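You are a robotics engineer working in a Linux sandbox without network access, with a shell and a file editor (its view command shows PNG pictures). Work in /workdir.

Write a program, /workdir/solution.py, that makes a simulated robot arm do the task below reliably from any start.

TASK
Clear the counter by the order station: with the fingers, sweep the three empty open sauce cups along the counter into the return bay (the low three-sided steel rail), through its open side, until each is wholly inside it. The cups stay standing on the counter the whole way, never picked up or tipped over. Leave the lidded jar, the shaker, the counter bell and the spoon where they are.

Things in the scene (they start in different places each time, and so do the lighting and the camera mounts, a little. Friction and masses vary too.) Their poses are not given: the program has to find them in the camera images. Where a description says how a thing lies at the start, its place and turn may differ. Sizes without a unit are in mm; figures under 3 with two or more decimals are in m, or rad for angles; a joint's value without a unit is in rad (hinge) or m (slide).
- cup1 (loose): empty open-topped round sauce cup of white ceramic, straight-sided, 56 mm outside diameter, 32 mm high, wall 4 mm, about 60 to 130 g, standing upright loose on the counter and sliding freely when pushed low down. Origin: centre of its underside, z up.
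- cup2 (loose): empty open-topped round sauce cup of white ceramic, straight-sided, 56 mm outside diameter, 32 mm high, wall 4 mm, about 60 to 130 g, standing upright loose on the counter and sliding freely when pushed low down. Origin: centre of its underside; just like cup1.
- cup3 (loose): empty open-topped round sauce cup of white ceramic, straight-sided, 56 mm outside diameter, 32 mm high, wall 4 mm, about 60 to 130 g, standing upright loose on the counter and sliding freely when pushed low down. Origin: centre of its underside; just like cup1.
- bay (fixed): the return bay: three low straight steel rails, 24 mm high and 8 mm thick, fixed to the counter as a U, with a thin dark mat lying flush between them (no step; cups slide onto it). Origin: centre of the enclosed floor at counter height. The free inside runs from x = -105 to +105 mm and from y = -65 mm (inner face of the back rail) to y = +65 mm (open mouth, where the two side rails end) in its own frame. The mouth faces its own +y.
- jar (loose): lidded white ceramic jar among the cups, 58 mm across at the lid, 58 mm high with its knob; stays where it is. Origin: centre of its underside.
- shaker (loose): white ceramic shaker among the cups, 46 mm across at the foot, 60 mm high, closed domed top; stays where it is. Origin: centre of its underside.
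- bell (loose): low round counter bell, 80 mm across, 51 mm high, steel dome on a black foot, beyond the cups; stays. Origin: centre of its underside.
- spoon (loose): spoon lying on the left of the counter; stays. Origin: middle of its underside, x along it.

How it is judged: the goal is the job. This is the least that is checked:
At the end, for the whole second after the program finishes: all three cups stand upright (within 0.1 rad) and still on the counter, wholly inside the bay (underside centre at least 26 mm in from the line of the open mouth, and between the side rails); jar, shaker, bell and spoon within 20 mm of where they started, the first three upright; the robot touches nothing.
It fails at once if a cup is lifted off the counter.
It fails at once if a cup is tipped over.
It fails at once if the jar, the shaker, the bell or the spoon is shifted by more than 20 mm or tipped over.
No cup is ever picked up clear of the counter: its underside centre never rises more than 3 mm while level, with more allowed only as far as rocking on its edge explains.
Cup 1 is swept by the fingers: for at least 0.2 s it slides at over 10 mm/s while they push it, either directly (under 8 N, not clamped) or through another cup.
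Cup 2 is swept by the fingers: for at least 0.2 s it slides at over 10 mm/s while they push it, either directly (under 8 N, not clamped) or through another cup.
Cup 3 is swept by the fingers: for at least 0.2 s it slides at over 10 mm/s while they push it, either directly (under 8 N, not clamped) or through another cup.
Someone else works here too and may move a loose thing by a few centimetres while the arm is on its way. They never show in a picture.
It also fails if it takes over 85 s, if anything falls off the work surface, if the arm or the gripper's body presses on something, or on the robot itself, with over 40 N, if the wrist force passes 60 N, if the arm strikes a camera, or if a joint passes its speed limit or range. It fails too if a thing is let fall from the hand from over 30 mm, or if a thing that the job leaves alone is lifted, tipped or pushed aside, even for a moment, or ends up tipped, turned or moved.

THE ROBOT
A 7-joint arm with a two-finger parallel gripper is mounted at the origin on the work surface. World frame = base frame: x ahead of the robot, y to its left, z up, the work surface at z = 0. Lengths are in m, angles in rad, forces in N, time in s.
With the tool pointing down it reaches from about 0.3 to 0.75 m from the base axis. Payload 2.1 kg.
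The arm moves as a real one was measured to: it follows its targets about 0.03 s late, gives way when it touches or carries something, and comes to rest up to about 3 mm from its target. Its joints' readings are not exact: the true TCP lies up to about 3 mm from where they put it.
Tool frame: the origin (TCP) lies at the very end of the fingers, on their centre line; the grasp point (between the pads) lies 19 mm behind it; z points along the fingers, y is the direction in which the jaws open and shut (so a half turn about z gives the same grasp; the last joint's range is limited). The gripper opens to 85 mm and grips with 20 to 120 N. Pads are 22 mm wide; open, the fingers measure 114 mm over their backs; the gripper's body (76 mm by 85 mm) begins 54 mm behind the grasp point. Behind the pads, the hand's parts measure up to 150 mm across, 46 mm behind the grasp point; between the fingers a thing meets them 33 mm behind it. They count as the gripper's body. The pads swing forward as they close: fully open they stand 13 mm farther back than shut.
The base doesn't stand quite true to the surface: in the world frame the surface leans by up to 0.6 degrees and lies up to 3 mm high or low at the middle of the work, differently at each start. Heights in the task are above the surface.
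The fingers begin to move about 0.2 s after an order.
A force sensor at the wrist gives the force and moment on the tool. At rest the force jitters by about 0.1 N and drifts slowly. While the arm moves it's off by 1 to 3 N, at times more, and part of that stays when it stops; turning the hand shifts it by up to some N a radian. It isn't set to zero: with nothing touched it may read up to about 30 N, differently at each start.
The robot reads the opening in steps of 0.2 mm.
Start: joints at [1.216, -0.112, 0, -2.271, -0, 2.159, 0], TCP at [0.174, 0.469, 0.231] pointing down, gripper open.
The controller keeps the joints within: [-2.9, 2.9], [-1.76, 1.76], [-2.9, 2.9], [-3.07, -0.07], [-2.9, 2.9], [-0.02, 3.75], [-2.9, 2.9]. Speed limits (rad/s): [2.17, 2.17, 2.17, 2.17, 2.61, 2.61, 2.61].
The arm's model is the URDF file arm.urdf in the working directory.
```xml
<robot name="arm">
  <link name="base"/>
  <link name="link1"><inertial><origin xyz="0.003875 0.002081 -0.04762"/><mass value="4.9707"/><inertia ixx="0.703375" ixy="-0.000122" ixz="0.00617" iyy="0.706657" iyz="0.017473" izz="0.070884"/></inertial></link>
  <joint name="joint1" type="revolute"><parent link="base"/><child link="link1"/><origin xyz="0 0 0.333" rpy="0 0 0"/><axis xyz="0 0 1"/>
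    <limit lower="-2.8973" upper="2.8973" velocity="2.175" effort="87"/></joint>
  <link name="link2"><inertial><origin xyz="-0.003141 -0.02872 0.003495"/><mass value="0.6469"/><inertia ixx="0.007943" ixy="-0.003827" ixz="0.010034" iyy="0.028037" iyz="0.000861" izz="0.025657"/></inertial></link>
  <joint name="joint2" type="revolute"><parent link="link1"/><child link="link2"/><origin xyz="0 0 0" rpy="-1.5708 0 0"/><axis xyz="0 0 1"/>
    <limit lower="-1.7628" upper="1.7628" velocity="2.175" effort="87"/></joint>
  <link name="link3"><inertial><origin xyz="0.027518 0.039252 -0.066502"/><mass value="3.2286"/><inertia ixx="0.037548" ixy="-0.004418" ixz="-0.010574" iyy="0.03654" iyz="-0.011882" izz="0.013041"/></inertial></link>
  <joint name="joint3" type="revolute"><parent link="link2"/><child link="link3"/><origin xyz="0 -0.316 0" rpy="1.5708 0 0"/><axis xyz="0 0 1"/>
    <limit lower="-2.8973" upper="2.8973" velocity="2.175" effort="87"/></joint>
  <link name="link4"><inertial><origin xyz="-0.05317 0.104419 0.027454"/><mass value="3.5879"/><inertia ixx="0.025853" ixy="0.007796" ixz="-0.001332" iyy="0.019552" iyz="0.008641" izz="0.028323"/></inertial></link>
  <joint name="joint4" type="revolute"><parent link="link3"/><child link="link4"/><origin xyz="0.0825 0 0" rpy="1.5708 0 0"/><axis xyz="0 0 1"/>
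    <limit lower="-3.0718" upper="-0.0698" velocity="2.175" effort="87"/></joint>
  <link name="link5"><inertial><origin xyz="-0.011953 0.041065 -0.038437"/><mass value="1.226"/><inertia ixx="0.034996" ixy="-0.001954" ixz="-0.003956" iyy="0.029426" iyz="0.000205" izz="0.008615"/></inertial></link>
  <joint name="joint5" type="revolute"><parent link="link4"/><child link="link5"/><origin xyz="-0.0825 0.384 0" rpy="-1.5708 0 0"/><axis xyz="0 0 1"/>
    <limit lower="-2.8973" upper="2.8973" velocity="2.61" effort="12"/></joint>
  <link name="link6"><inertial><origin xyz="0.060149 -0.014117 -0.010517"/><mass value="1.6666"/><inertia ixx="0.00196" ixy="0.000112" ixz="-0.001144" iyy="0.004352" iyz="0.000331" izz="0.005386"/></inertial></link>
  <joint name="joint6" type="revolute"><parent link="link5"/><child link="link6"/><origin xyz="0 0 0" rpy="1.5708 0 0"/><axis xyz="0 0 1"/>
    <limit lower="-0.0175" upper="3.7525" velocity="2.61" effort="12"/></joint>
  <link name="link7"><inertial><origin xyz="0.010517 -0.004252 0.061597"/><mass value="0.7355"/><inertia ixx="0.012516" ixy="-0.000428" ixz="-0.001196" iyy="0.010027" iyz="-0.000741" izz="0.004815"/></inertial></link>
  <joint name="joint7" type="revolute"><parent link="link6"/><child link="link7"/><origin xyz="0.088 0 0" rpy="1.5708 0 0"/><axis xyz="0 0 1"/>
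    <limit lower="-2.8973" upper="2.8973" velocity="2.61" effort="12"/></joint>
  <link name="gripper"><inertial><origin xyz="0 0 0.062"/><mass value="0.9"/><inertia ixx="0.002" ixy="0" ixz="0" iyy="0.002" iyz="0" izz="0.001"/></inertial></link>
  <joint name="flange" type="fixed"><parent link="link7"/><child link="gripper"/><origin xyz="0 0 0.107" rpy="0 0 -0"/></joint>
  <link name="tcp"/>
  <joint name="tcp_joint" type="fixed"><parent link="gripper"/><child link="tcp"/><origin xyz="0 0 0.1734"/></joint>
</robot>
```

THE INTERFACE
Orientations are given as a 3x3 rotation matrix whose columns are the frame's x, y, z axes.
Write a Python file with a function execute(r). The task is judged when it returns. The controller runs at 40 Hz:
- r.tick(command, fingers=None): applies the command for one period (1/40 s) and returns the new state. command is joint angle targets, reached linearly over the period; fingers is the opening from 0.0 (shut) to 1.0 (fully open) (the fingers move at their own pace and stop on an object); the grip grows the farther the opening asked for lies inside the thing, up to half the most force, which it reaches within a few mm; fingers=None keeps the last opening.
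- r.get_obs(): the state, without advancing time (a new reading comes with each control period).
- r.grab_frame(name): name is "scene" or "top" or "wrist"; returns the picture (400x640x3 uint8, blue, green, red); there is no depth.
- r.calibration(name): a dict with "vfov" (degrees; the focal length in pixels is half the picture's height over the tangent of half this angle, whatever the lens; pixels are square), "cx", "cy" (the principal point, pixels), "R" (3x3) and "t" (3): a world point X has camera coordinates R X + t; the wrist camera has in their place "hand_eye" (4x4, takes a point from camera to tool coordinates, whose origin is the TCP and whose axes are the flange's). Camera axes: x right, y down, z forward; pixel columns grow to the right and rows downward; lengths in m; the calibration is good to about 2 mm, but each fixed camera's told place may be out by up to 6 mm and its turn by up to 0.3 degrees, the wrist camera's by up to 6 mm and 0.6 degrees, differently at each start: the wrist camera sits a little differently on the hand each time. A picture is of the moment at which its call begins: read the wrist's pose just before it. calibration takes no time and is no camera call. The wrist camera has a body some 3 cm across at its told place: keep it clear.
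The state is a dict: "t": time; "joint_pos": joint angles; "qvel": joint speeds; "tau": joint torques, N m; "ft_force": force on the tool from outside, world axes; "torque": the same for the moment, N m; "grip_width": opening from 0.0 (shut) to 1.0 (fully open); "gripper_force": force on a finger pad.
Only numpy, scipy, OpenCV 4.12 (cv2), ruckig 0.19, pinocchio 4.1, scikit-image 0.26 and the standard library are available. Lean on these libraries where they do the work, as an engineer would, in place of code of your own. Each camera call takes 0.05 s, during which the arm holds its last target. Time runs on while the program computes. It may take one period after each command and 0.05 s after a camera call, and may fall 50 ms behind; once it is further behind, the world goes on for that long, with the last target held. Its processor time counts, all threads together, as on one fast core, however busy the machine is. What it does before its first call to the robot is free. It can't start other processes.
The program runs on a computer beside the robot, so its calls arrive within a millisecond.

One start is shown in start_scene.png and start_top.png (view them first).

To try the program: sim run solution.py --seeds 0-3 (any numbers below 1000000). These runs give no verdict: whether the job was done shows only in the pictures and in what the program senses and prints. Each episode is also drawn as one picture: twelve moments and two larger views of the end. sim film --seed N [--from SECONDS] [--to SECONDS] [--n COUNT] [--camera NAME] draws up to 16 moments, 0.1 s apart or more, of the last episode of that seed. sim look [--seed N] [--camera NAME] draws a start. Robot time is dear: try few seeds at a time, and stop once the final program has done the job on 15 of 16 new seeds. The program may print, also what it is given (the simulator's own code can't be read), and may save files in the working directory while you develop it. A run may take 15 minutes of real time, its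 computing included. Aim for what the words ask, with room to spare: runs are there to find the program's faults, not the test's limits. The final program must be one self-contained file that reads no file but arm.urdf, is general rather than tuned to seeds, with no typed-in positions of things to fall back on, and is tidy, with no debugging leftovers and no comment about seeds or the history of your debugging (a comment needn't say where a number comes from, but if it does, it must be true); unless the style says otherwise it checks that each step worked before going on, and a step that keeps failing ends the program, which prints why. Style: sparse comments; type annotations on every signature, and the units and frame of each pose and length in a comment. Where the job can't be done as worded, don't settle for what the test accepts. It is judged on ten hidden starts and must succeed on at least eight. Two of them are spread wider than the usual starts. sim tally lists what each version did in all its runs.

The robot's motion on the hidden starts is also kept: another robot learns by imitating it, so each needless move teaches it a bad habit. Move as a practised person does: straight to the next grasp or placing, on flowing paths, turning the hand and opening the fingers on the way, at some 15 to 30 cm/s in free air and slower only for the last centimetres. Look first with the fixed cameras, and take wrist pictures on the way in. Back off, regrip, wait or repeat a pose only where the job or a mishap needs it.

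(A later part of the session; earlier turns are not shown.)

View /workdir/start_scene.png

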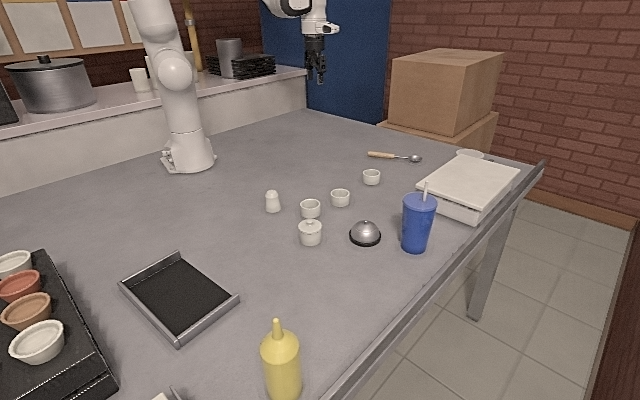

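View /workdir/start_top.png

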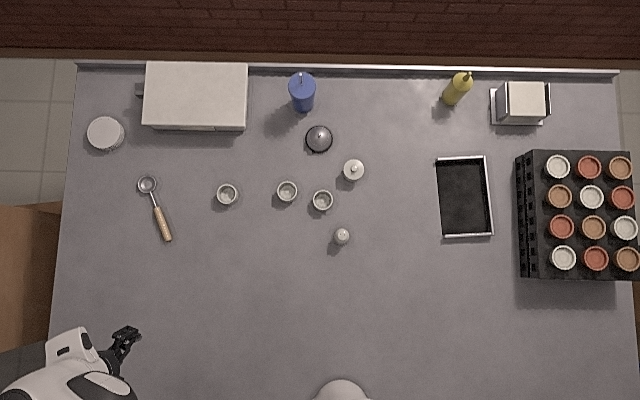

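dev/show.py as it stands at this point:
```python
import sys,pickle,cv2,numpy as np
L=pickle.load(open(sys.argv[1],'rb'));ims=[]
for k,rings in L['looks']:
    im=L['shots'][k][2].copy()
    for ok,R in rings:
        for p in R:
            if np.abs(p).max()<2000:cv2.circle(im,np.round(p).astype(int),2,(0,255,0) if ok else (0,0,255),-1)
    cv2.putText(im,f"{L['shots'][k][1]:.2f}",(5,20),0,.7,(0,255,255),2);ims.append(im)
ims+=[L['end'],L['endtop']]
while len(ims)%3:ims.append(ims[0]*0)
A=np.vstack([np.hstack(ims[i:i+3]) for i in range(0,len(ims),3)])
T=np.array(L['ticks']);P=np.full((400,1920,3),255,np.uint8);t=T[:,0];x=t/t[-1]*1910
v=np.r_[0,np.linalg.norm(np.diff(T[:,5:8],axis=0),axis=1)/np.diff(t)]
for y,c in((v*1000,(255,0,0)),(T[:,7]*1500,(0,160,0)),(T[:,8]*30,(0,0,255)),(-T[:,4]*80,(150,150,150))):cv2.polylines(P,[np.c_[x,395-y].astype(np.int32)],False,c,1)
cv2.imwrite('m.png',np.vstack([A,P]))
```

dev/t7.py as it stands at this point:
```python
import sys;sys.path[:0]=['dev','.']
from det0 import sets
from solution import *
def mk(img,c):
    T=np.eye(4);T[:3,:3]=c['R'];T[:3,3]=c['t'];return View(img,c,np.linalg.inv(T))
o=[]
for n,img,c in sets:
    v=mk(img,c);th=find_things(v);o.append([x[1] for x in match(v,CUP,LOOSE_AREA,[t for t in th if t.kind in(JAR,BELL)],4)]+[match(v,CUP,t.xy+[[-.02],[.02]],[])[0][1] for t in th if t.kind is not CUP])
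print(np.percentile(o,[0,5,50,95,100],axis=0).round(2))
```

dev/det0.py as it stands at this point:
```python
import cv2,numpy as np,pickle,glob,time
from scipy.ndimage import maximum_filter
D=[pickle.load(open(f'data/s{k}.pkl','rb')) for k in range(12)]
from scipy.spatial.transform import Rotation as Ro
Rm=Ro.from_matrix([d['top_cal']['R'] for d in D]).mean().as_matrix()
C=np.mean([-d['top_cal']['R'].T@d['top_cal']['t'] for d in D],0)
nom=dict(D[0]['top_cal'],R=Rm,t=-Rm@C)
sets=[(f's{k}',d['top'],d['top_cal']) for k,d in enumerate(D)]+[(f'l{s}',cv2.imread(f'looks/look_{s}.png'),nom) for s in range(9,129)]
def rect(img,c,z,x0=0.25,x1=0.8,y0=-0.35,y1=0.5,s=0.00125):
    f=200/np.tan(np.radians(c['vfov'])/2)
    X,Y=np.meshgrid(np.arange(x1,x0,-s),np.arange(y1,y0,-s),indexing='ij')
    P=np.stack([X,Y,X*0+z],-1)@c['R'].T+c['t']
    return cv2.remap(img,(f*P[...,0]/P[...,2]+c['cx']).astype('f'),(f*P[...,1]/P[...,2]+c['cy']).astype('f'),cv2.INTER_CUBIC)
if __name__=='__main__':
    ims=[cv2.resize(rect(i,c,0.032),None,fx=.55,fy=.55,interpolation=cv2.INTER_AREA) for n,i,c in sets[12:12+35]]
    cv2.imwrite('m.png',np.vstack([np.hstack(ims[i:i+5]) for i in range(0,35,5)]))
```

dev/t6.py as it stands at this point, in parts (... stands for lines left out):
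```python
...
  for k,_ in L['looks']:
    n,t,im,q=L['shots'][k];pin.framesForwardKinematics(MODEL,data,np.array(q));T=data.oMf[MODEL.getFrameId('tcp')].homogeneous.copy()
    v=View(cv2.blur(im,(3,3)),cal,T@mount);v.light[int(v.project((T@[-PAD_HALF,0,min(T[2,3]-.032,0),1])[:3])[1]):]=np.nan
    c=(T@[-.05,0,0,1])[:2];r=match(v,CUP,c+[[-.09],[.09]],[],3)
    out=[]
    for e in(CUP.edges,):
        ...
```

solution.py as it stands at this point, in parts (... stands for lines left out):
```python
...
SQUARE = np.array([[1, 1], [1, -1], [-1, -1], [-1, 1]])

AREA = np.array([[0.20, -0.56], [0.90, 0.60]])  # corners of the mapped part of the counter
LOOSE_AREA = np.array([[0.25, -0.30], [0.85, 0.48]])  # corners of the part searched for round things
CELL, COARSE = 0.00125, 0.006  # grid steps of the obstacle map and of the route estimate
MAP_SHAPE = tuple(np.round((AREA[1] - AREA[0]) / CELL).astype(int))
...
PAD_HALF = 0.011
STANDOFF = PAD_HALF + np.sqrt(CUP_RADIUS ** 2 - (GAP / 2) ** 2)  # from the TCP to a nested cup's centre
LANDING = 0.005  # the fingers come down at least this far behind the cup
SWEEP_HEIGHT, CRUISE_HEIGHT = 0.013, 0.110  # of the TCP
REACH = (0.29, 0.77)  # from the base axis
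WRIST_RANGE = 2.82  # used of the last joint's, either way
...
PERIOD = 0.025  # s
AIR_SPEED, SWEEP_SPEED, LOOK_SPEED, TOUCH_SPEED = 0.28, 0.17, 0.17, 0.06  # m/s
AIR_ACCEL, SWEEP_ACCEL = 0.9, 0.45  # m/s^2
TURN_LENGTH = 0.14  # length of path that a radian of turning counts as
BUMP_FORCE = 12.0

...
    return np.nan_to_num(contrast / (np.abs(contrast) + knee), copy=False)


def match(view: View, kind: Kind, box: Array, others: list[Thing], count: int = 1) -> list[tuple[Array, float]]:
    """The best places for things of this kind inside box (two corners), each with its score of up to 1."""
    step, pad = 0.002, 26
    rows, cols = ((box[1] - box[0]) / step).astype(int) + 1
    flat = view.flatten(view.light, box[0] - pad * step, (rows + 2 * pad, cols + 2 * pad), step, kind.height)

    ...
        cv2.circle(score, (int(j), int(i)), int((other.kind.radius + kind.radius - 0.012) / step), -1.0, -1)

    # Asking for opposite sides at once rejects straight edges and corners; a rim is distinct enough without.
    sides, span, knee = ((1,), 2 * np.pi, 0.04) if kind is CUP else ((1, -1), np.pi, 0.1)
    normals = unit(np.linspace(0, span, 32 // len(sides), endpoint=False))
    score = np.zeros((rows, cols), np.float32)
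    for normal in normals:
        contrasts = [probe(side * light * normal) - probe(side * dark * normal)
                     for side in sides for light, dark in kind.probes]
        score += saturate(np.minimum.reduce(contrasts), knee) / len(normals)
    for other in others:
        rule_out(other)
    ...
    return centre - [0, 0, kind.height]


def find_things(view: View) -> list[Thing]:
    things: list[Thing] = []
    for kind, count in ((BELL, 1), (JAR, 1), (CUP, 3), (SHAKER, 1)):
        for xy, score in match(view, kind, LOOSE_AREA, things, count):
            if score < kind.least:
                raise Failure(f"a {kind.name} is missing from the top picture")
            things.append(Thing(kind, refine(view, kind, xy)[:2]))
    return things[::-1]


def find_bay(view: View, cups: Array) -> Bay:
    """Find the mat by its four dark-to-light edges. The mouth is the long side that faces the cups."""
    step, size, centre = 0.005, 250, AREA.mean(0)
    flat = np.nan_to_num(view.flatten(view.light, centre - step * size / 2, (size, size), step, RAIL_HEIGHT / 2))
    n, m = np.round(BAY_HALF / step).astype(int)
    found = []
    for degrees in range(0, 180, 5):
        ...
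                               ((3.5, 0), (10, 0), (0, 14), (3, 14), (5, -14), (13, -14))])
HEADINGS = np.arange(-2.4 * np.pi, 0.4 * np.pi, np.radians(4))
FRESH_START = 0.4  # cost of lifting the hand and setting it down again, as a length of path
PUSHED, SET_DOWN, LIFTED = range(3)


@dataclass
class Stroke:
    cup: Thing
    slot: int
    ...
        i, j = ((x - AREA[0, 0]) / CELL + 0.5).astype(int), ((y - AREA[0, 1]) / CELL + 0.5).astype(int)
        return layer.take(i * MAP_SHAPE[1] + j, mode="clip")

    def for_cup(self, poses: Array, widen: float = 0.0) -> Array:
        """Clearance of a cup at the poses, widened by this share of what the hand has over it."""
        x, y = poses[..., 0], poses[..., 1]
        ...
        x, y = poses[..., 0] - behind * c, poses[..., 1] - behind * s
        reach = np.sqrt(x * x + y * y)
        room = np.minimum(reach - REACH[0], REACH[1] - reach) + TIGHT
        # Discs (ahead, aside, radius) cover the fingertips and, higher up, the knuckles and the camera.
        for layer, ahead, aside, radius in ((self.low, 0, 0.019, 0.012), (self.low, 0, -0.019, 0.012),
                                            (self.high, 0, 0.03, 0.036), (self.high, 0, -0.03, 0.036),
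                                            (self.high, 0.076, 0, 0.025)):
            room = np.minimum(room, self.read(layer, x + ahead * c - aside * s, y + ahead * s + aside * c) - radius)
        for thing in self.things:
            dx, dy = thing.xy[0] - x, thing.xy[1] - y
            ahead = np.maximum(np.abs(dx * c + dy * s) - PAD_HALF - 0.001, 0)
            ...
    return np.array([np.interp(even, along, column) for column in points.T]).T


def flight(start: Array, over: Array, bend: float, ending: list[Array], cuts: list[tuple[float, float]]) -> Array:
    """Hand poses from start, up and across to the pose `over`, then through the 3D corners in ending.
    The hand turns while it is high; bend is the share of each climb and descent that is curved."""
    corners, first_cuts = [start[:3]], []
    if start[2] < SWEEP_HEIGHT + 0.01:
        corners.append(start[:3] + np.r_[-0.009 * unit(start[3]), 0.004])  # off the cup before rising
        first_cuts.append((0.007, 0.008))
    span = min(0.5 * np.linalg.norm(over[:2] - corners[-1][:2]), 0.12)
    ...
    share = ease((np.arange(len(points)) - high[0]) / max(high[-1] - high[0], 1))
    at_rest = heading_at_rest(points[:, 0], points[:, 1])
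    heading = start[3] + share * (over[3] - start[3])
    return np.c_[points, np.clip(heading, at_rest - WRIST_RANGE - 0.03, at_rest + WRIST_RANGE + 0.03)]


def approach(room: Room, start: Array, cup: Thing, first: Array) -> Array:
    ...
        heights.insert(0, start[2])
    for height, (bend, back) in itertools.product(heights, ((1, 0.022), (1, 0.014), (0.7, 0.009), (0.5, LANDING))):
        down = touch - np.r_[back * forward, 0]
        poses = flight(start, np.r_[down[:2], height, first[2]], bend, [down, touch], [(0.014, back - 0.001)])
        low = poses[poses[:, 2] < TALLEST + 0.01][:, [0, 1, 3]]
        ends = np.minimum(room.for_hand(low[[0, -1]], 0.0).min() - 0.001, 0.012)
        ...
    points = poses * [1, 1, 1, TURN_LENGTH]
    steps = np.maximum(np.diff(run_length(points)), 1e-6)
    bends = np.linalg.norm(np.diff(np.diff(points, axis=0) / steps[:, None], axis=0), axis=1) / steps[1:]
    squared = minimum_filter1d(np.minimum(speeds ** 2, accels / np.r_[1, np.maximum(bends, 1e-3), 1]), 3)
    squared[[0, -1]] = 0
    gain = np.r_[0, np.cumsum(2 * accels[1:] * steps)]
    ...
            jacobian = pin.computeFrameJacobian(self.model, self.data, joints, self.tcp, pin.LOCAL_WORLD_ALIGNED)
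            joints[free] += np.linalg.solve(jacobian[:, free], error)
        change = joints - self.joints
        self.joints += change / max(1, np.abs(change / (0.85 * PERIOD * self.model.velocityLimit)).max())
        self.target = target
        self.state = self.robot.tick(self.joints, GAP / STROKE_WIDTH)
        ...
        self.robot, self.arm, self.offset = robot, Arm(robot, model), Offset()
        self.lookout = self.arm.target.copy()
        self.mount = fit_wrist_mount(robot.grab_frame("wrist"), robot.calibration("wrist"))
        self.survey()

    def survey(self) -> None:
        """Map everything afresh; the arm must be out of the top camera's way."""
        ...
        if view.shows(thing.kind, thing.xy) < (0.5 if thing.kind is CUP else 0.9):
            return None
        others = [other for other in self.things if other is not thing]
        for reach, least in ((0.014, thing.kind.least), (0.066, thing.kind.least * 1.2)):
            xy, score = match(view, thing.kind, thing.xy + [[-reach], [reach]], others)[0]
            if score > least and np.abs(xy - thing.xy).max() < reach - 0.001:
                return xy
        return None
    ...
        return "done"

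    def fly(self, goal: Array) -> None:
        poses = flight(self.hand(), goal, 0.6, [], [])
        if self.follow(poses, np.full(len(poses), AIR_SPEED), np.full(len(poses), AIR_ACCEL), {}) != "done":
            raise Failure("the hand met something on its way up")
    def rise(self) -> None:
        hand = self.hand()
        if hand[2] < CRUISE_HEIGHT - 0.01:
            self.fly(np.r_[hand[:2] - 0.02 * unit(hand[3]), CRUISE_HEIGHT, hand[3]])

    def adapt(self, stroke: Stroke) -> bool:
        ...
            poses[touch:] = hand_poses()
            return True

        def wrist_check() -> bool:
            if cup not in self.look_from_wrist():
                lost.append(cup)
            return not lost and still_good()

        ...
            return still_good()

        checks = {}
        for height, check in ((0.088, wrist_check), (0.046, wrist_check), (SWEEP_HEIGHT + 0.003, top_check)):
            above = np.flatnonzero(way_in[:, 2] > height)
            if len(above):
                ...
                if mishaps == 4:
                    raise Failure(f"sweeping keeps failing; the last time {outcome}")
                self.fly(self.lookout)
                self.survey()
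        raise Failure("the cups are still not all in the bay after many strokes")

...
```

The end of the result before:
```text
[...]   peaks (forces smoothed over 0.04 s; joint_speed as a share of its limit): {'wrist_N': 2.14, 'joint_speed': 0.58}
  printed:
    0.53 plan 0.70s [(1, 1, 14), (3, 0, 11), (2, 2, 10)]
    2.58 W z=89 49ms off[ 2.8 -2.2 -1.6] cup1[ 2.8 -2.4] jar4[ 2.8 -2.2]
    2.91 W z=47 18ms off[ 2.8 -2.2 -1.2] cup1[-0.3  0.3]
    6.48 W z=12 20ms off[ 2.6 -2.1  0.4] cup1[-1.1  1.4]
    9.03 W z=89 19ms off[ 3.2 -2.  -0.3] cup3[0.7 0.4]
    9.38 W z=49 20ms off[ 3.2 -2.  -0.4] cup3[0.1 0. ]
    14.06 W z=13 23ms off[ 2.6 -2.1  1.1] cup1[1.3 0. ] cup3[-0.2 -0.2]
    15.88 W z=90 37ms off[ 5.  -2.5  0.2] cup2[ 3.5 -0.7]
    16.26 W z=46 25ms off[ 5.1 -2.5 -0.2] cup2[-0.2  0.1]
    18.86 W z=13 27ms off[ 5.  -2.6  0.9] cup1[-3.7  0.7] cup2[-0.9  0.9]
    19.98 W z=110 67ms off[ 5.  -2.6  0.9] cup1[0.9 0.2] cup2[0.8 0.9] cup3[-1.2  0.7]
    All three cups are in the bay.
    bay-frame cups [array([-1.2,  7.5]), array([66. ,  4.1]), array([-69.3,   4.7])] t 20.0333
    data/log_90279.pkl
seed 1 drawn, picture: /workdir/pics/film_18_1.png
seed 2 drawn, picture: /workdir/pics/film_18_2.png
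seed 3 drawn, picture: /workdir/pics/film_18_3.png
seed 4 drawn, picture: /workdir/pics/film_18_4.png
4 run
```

```bash
cd /workdir; python3 dev/show.py data/log_70429.pkl; python3 - <<'E'
s=open('solution.py').read()
def rep(a,b):
    global s
    assert s.count(a)==1,(a,s.count(a));s=s.replace(a,b)
rep("    sides, span, knee = ((1,), 2 * np.pi, 0.04) if kind is CUP else ((1, -1), np.pi, 0.1)","""    # On the dark mat a cup is so bright that its rim hardly shows, so a strong outline earns some credit too.
    sides, span, credit = ((1,), 2 * np.pi, 0.1) if kind is CUP else ((1, -1), np.pi, 0.0)""")
rep("saturate(np.minimum.reduce(contrasts), knee)","saturate(np.minimum.reduce(contrasts) + credit * contrasts[0], 0.08)")
open('solution.py','w').write(s)
E
python3 dev/t6.py data/log_*.pkl | awk '{printf "%s %s %s %s | ", $1,$2,$3,$4} NR%5==0{print ""}'; python3 dev/t7.py
```

View /workdir/m.png

```text
2.19 [0.7 0.04 0.04] | 2.52 [0.46 0.06 0.04] | 7.97 [0.11 0.09 0.08] | 10.77 [0.83 0.08 0.03] | 11.14 [0.58 0.06 0.04] | 
17.44 [0.17 0.13 0.08] | 19.69 [0.77 0.06 0.05] | 20.07 [0.73 0.05 0.04] | 23.94 [0.15 0.1 0.09] | 25.07 [0.81 0.71 0.61] | 
2.33 [0.77 0.42 0.06] | 2.66 [0.7 0.08 0.07] | 6.91 [0.5 0.09 0.08] | 9.28 [0.6 0.08 0.06] | 9.66 [0.33 0.06 0.04] | 
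13.31 [0.4 0.07 0.07] | 15.48 [0.76 0.06 0.04] | 15.83 [0.72 0.1 0.07] | 19.88 [0.57 0.44 0.28] | 21.01 [0.83 0.76 0.72] | 
1.89 [0.71 0.05 0.05] | 2.22 [0.22 0.06 0.04] | 6.89 [0.19 0.09 0.05] | 8.29 [0.53 0.1 0.1 | 9.04 [0.06 0.06 0.05] | 
11.14 [0.35 0.12 0.08] | 13.09 [0.49 0.06 0.04] | 13.44 [0.44 0.1 0.06] | 17.62 [0.19 0.18 0.09] | 18.74 [0.48 0.39 0.08] | 
2.73 [0.68 0.68 0.03] | 3.05 [0.71 0.06 0.05] | 7.08 [0.33 0.09 0.05] | 9.70 [0.73 0.06 0.04] | 10.05 [0.56 0.07 0.03] | 
14.00 [0.55 0.07 0.07] | 16.45 [0.79 0.05 0.04] | 16.77 [0.79 0.07 0.07] | 21.48 [0.53 0.52 0.48] | 22.35 [0.85 0.8 0.71] | 
2.58 [0.63 0.14 0.07] | 2.91 [0.74 0.1 0.09] | 6.48 [0.58 0.09 0.06] | 9.03 [0.74 0.16 0.07] | 9.38 [0.73 0.15 0.05] | 
14.06 [0.65 0.4 0.11] | 15.88 [0.76 0.05 0.04] | 16.26 [0.68 0.06 0.03] | 18.86 [0.63 0.48 0.04] | 19.98 [0.83 0.79 0.07] | 
[[ 0.68  0.57  0.44  0.06 -0.11  0.32 -0.12]
 [ 0.72  0.66  0.6   0.07 -0.08  0.37 -0.09]
 [ 0.8   0.78  0.75  0.09 -0.05  0.49 -0.03]
 [ 0.83  0.81  0.8   0.16 -0.01  0.55  0.08]
 [ 0.85  0.82  0.82  0.34 -0.    0.57  0.15]]
```

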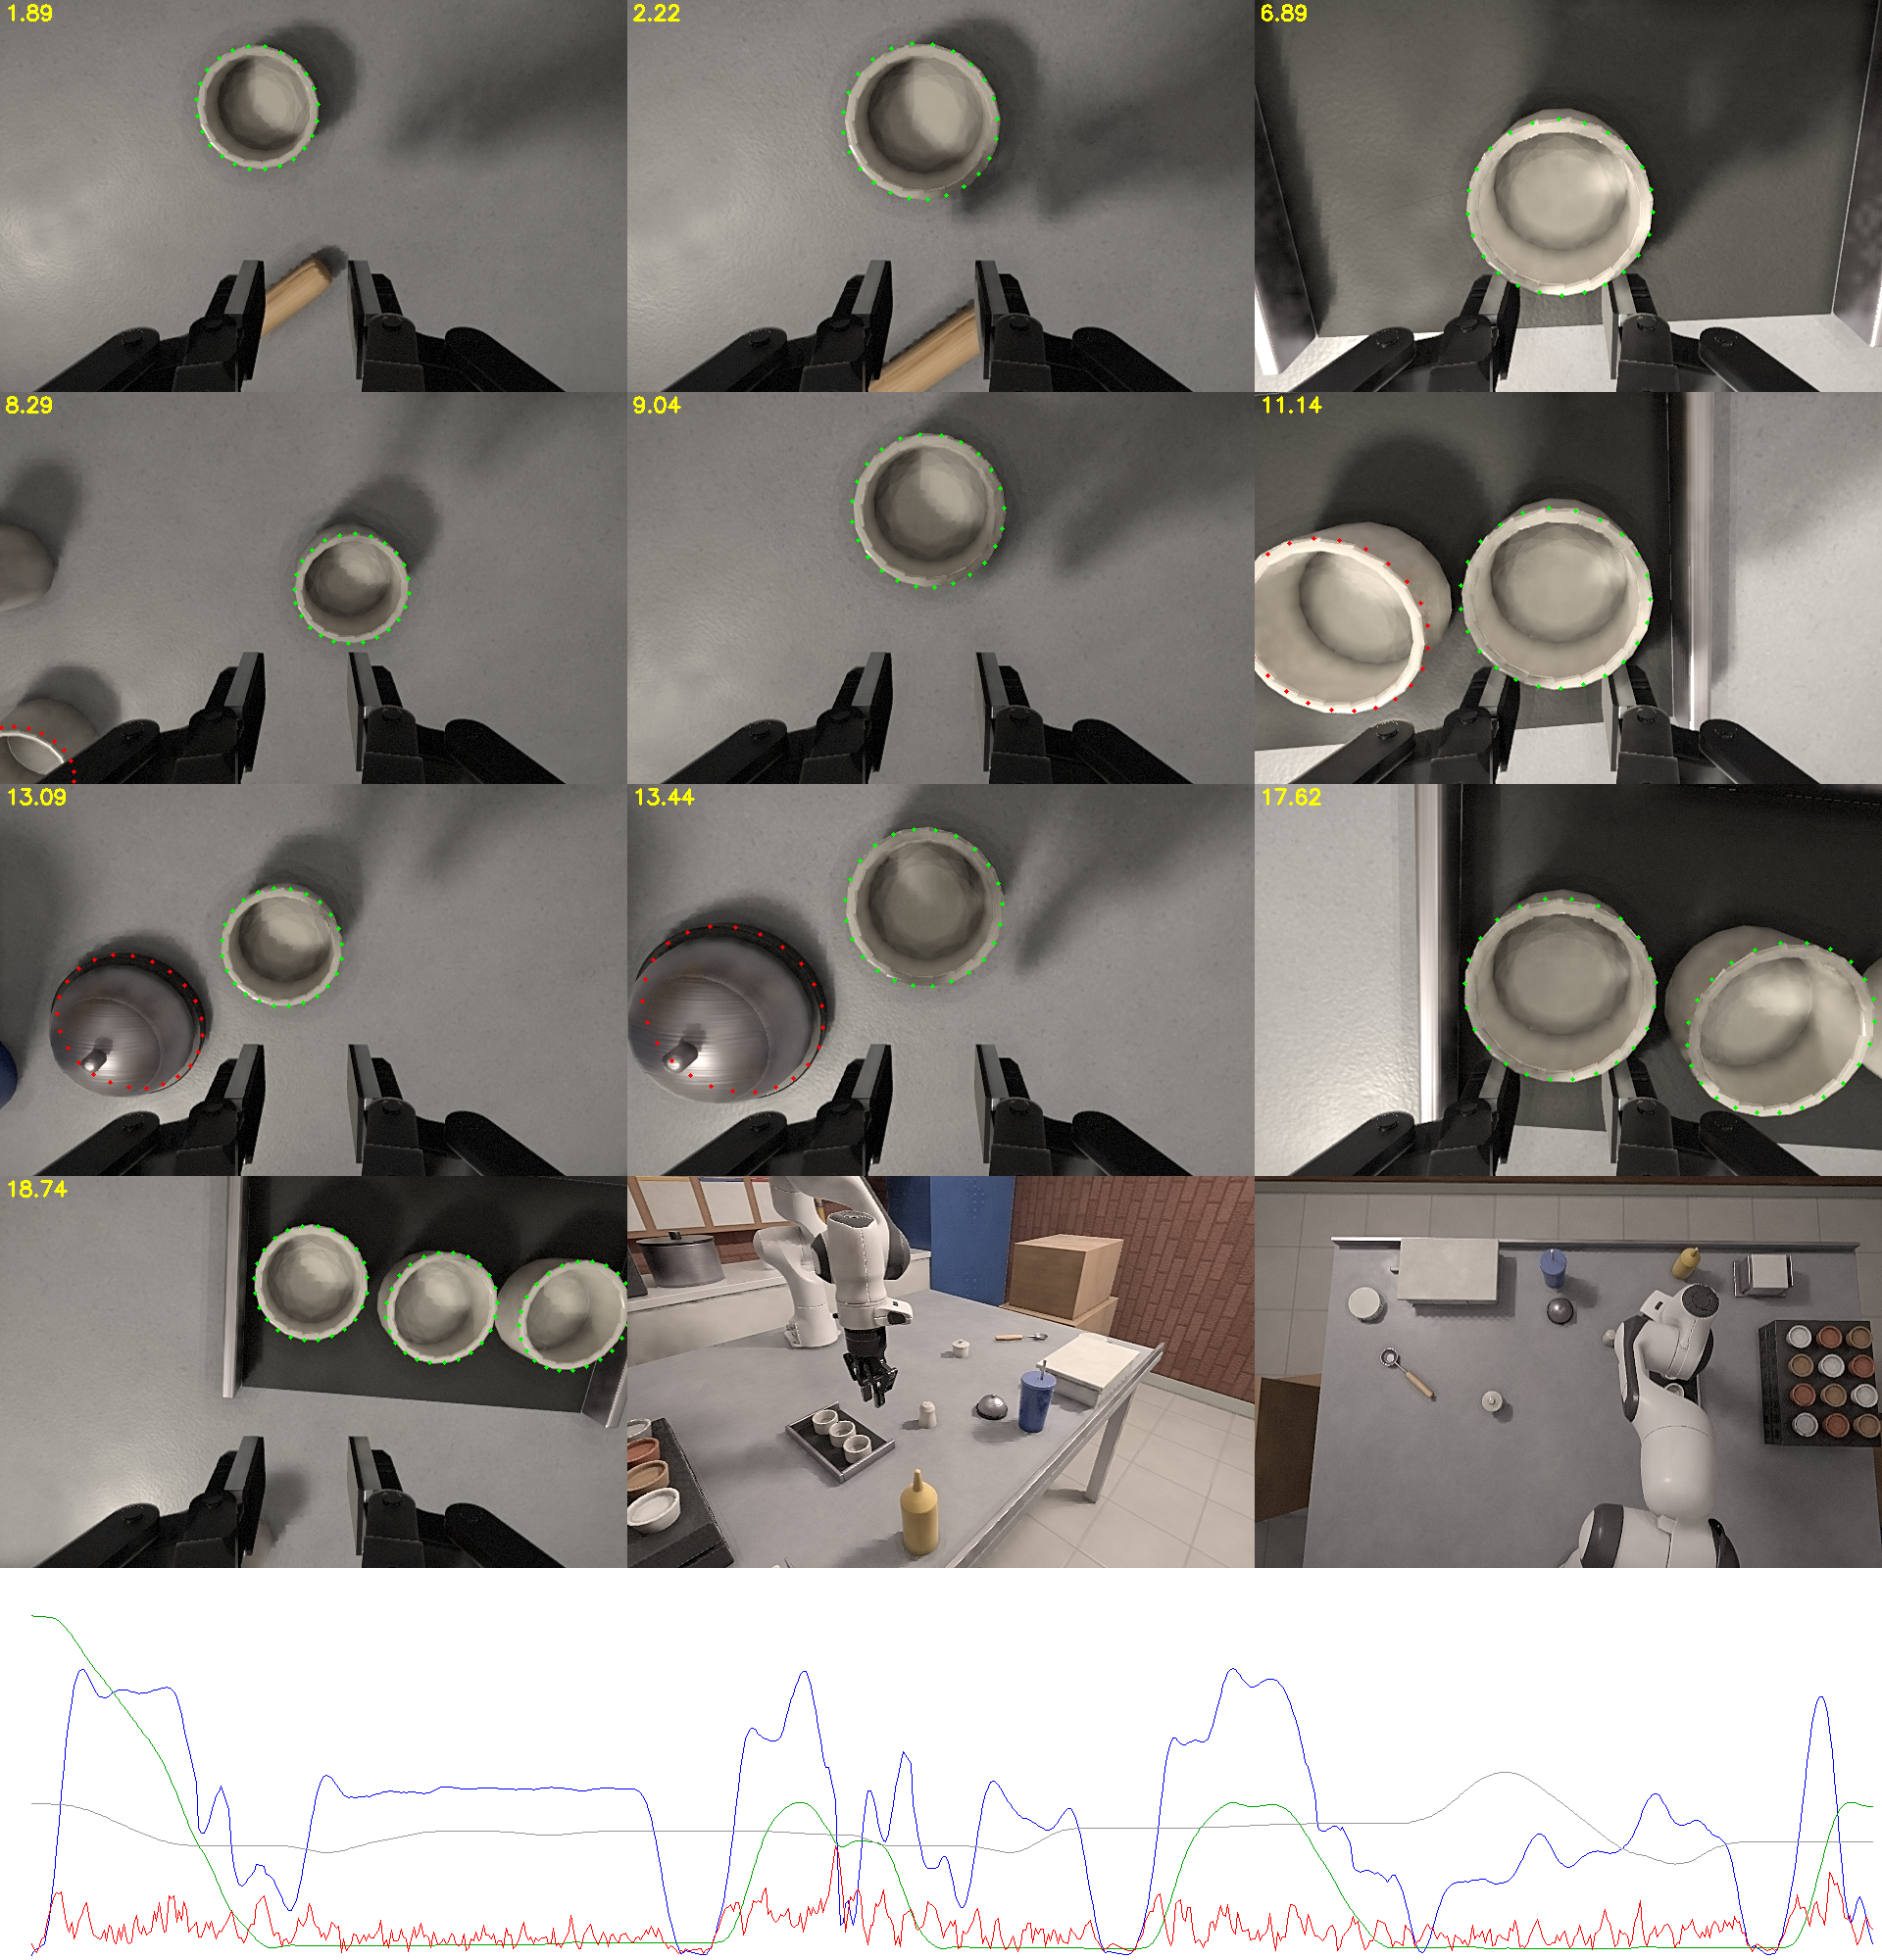

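```bash
cd /workdir; python3 - <<'E'
s=open('solution.py').read()
def rep(a,b):
    global s
    assert s.count(a)==1,(a,s.count(a));s=s.replace(a,b)
rep('''def match(view: View, kind: Kind, box: Array, others: list[Thing], count: int = 1) -> list[tuple[Array, float]]:
    """The best places for things of this kind inside box (two corners), each with its score of up to 1."""
    step, pad = 0.002, 26
''','''def match(view: View, kind: Kind, box: Array, others: list[Thing], count: int = 1,
          step: float = 0.002) -> list[tuple[Array, float]]:
    """The best places for things of this kind inside box (two corners), each with its score of up to 1."""
    pad = int(np.max(kind.probes) / step) + 1
''')
rep('''        for reach, least in ((0.014, thing.kind.least), (0.066, thing.kind.least * 1.2)):
            xy, score = match(view, thing.kind, thing.xy + [[-reach], [reach]], others)[0]
''','''        for reach, step, least in ((0.016, 0.0008, thing.kind.least), (0.066, 0.0013, thing.kind.least * 1.2)):
            xy, score = match(view, thing.kind, thing.xy + [[-reach], [reach]], others, step=step)[0]
''')
rep("reach - 0.001:","reach - 2 * step:")
a=s.index("def find_things");b=s.index("def find_bay")
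s=s[:a]+'''def find_things(view: View) -> list[Thing]:
    def unlike_a_cup(found: tuple[Array, float]) -> float:
        return found[1] - max(match(view, CUP, found[0] + [[-0.008], [0.008]], [])[0][1], 0.4)

    things: list[Thing] = []
    for kind, count in ((BELL, 1), (JAR, 1), (CUP, 3), (SHAKER, 1)):
        places = match(view, kind, LOOSE_AREA, things, 4 if kind is JAR else count)
        for xy, score in [max(places, key=unlike_a_cup)] if kind is JAR else places:
            if score < kind.least:
                raise Failure(f"a {kind.name} is missing from the top picture")
            things.append(Thing(kind, refine(view, kind, xy)[:2]))
    return things


'''+s[b:]
rep("LOOSE_AREA = np.array([[0.25, -0.30], [0.85, 0.48]])","LOOSE_AREA = np.array([[0.25, -0.44], [0.85, 0.48]])")
rep('''        self.survey()

    def survey(self) -> None:
        """Map everything afresh; the arm must be out of the top camera's way."""
        view = self.top_view()
        self.things = find_things(view)
        self.cups = [thing for thing in self.things if thing.kind is CUP]
        self.bay = find_bay(view, np.array([cup.xy for cup in self.cups]))
''','''        self.survey()

    def survey(self, bay: Bay | None = None) -> None:
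        """Map everything afresh, the bay too unless given; the arm must be out of the top camera's way."""
        view = self.top_view()
        self.things = find_things(view)
        self.cups = [thing for thing in self.things if thing.kind is CUP]
        self.bay = bay or find_bay(view, np.array([cup.xy for cup in self.cups]))
''')
rep("                self.survey()\n","                self.survey(self.bay)\n")
# upper hand clearance, also used in flight
rep('''        # Discs (ahead, aside, radius) cover the fingertips and, higher up, the knuckles and the camera.
        for layer, ahead, aside, radius in ((self.low, 0, 0.019, 0.012), (self.low, 0, -0.019, 0.012),
                                            (self.high, 0, 0.03, 0.036), (self.high, 0, -0.03, 0.036),
                                            (self.high, 0.076, 0, 0.025)):
            room = np.minimum(room, self.read(layer, x + ahead * c - aside * s, y + ahead * s + aside * c) - radius)
''','''        room = np.minimum.reduce([room, self.for_discs(self.low, FINGERTIPS, x, y, c, s),
                                  self.for_discs(self.high, UPPER_HAND, x, y, c, s)])
''')
rep('''    def for_cup(self''','''    def for_discs(self, layer: Array, discs: Array, x: Array, y: Array, c: Array, s: Array) -> Array:
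        """Clearance of discs carried by a hand at (x, y), its heading having cosine c and sine s."""
        return np.minimum.reduce([self.read(layer, x + ahead * c - aside * s, y + ahead * s + aside * c) - radius
                                  for ahead, aside, radius in discs.tolist()])

    def for_cup(self''')
rep("PUSHED, SET_DOWN, LIFTED = range(3)\n",'''PUSHED, SET_DOWN, LIFTED = range(3)
# Discs (ahead of the TCP, to its left, radius) that cover the hand as seen from above.
FINGERTIPS = np.array([(0, 0.019, 0.012), (0, -0.019, 0.012)])
UPPER_HAND = np.array([(0, 0.03, 0.036), (0, -0.03, 0.036), (0.076, 0, 0.025)])  # knuckles and camera
''')
rep('''def flight(start: Array, over: Array, bend: float,''','''def flight(room: Room, start: Array, over: Array, bend: float,''')
rep('''    The hand turns while it is high; bend is the share of each climb and descent that is curved."""''','''    While high, the hand turns and bows away from tall clutter; bend is the curved share of a climb or descent."""''')
rep('''    return np.c_[points, np.clip(heading, at_rest - WRIST_RANGE - 0.03, at_rest + WRIST_RANGE + 0.03)]
''','''    heading = np.clip(heading, at_rest - WRIST_RANGE - 0.03, at_rest + WRIST_RANGE + 0.03)
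    for bow in (0.0, 0.03, 0.06, 0.09):
        x = points[:, 0] - bow * 4 * share * (1 - share)
        free = room.for_discs(room.high, UPPER_HAND, x, points[:, 1], np.cos(heading), np.sin(heading))
        if free.min() > min(ROOMY, free[0] - 0.003, free[-1] - 0.003) or run_length(points)[-1] < 0.3:
            break
    return np.c_[x, points[:, 1:], heading]
''')
rep("poses = flight(start, np.r_","poses = flight(room, start, np.r_")
rep("flight(self.hand(), goal","flight(self.room, self.hand(), goal")
rep("np.r_[-0.009 * unit(start[3]), 0.004])  # off the cup before rising","np.r_[-BACK_OFF * unit(start[3]), 0.004])")
rep("hand[:2] - 0.02 * unit","hand[:2] - BACK_OFF * unit")
rep("SWEEP_HEIGHT, CRUISE_HEIGHT = 0.013","BACK_OFF = 0.009  # from the cup, before the fingers rise\nSWEEP_HEIGHT, CRUISE_HEIGHT = 0.014")
rep('''    squared = minimum_filter1d(np.minimum(speeds ** 2,''','''    speeds = np.minimum(speeds, TURN_SPEED / np.r_[1e-3, np.abs(np.diff(poses[:, 3])) / steps + 1e-3])
    squared = minimum_filter1d(np.minimum(speeds ** 2,''')
rep("TURN_LENGTH = 0.14 ","TURN_SPEED = 1.4  # rad/s\nTURN_LENGTH = 0.10 ")
rep("(0.85 * PERIOD","(0.8 * PERIOD")
rep('''        def wrist_check() -> bool:
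            if cup not in self.look_from_wrist():
''','''        def first_check() -> bool:
            return cup not in self.look_from_wrist() or still_good()

        def close_check() -> bool:
            if cup not in self.look_from_wrist():
''')
rep("((0.088, wrist_check), (0.046, wrist_check),","((0.088, first_check), (0.046, close_check),")
open('solution.py','w').write(s)
s=open('dev/t6.py').read()
s=s.replace("c+[[-.09],[.09]],[],3)","c+[[-.09],[.09]],[],3,.0008)")
open('dev/t6.py','w').write(s)
E
cat > dev/t8.py <<'E'
import sys,pickle,time;sys.path[:0]=['dev','.']
from det0 import sets
from solution import *
from multiprocessing import Pool
def mk(img,c):
    T=np.eye(4);T[:3,:3]=c['R'];T[:3,3]=c['t'];return View(img,c,np.linalg.inv(T))
def run(a):
    k,(n,img,c)=a;rng=np.random.default_rng(k);v=mk(img,c);s=Sweeper.__new__(Sweeper);s.top_view=lambda:v;s.survey()
    for cup in s.cups:
        for _ in range(50):
            p=cup.xy+unit(rng.uniform(0,7))*rng.uniform(.02,.04)
            if s.room_for(cup).for_cup(p)>.006:cup.xy=p;break
    t=time.process_time()
    try:s.replan();ok=1
    except Failure:ok=0
    t=time.process_time()-t
    im=np.full((*MAP_SHAPE,3),255,np.uint8);im[s.room.low==0]=120
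    for x in s.things:cv2.circle(im,pixel(x.xy),int(x.kind.radius/CELL),(200,200,255) if x.kind is CUP else (80,80,80),-1)
    bad=0
    for st,col in zip(s.strokes,((0,0,255),(0,160,0),(255,0,0),(0,0,0),(0,0,0))):
        cv2.polylines(im,[pixel(st.path[:,:2])],False,col,3)
        for p in st.path[::20]:cv2.polylines(im,[pixel(p[:2]+(SQUARE*[.011,.035]-[STANDOFF,0])@rot(p[2]).T)],True,col,1)
        bad+=not s.adapt(st);st.cup.xy=st.path[-1,:2]
    im=cv2.resize(im[::-1,::-1][:,80:800],None,fx=.44,fy=.44,interpolation=cv2.INTER_AREA);cv2.putText(im,f'{n} {t:.1f}s {[x.slot for x in s.strokes]}',(5,238),0,.5,(0,0,0))
    return n,ok,t,len(s.strokes),bad,im
R=Pool(3).map(run,list(enumerate(sets*2)),1)
print('fail',[r[0] for r in R if not r[1]],'adapt refuses',[r[0] for r in R if r[4]],np.bincount([r[3] for r in R]),np.percentile([r[2] for r in R],[50,90,97,100]))
R.sort(key=lambda r:-r[2]);cv2.imwrite('m.png',np.vstack([np.hstack([r[5] for r in R[i:i+6]]) for i in range(0,24,6)]))
E
export OMP_NUM_THREADS=1 OPENBLAS_NUM_THREADS=1
python3 dev/t6.py data/log_*.pkl | awk '{printf "%s %s %s %s | ", $1,$2,$3,$4} NR%5==0{print ""}'; python3 dev/t7.py; python3 dev/t8.py
```

View /workdir/m.png

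```text
2.19 [0.82 0.06 0.04] | 2.52 [0.59 0.09 0.06] | 7.97 [0.36 0.11 0.1 | 10.77 [0.83 0.07 0.06] | 11.14 [0.71 0.06 0.06] | 
17.44 [0.48 0.14 0.1 | 19.69 [0.82 0.08 0.07] | 20.07 [0.77 0.1 0.08] | 23.94 [0.45 0.39 0.33] | 25.07 [0.85 0.84 0.84] | 
2.33 [0.78 0.45 0.08] | 2.66 [0.75 0.07 0.07] | 6.91 [0.58 0.11 0.1 | 9.28 [0.67 0.09 0.06] | 9.66 [0.74 0.07 0.06] | 
13.31 [0.5 0.07 0.07] | 15.48 [0.8 0.08 0.06] | 15.83 [0.77 0.1 0.08] | 19.88 [0.6 0.55 0.42] | 21.01 [0.84 0.83 0.83] | 
1.89 [0.81 0.08 0.07] | 2.22 [0.5 0.09 0.08] | 6.89 [0.44 0.07 0.07] | 8.29 [0.67 0.11 0.1 | 9.04 [0.21 0.09 0.07] | 
11.14 [0.35 0.14 0.11] | 13.09 [0.66 0.1 0.06] | 13.44 [0.52 0.14 0.08] | 17.62 [0.47 0.26 0.1 | 18.74 [0.86 0.75 0.1 | 
2.73 [0.72 0.69 0.06] | 3.05 [0.78 0.09 0.06] | 7.08 [0.56 0.12 0.08] | 9.70 [0.74 0.08 0.07] | 10.05 [0.65 0.07 0.05] | 
14.00 [0.64 0.11 0.09] | 16.45 [0.81 0.09 0.08] | 16.77 [0.81 0.07 0.06] | 21.48 [0.62 0.61 0.54] | 22.35 [0.87 0.86 0.84] | 
2.58 [0.64 0.17 0.11] | 2.91 [0.79 0.12 0.1 | 6.48 [0.61 0.11 0.07] | 9.03 [0.8 0.18 0.07] | 9.38 [0.78 0.16 0.08] | 
14.06 [0.65 0.45 0.12] | 15.88 [0.79 0.08 0.05] | 16.26 [0.76 0.09 0.05] | 18.86 [0.64 0.52 0.06] | 19.98 [0.87 0.85 0.09] | 
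[[ 0.68  0.57  0.44  0.06 -0.12  0.32 -0.11]
 [ 0.72  0.66  0.6   0.07 -0.09  0.37 -0.08]
 [ 0.8   0.78  0.75  0.1  -0.03  0.49 -0.05]
 [ 0.83  0.81  0.8   0.16  0.08  0.55 -0.01]
 [ 0.85  0.82  0.82  0.34  0.15  0.57 -0.  ]]
fail [] adapt refuses [] [  0   0   0 255   9] [0.46074471 0.57106628 0.67960453 3.10312748]
```

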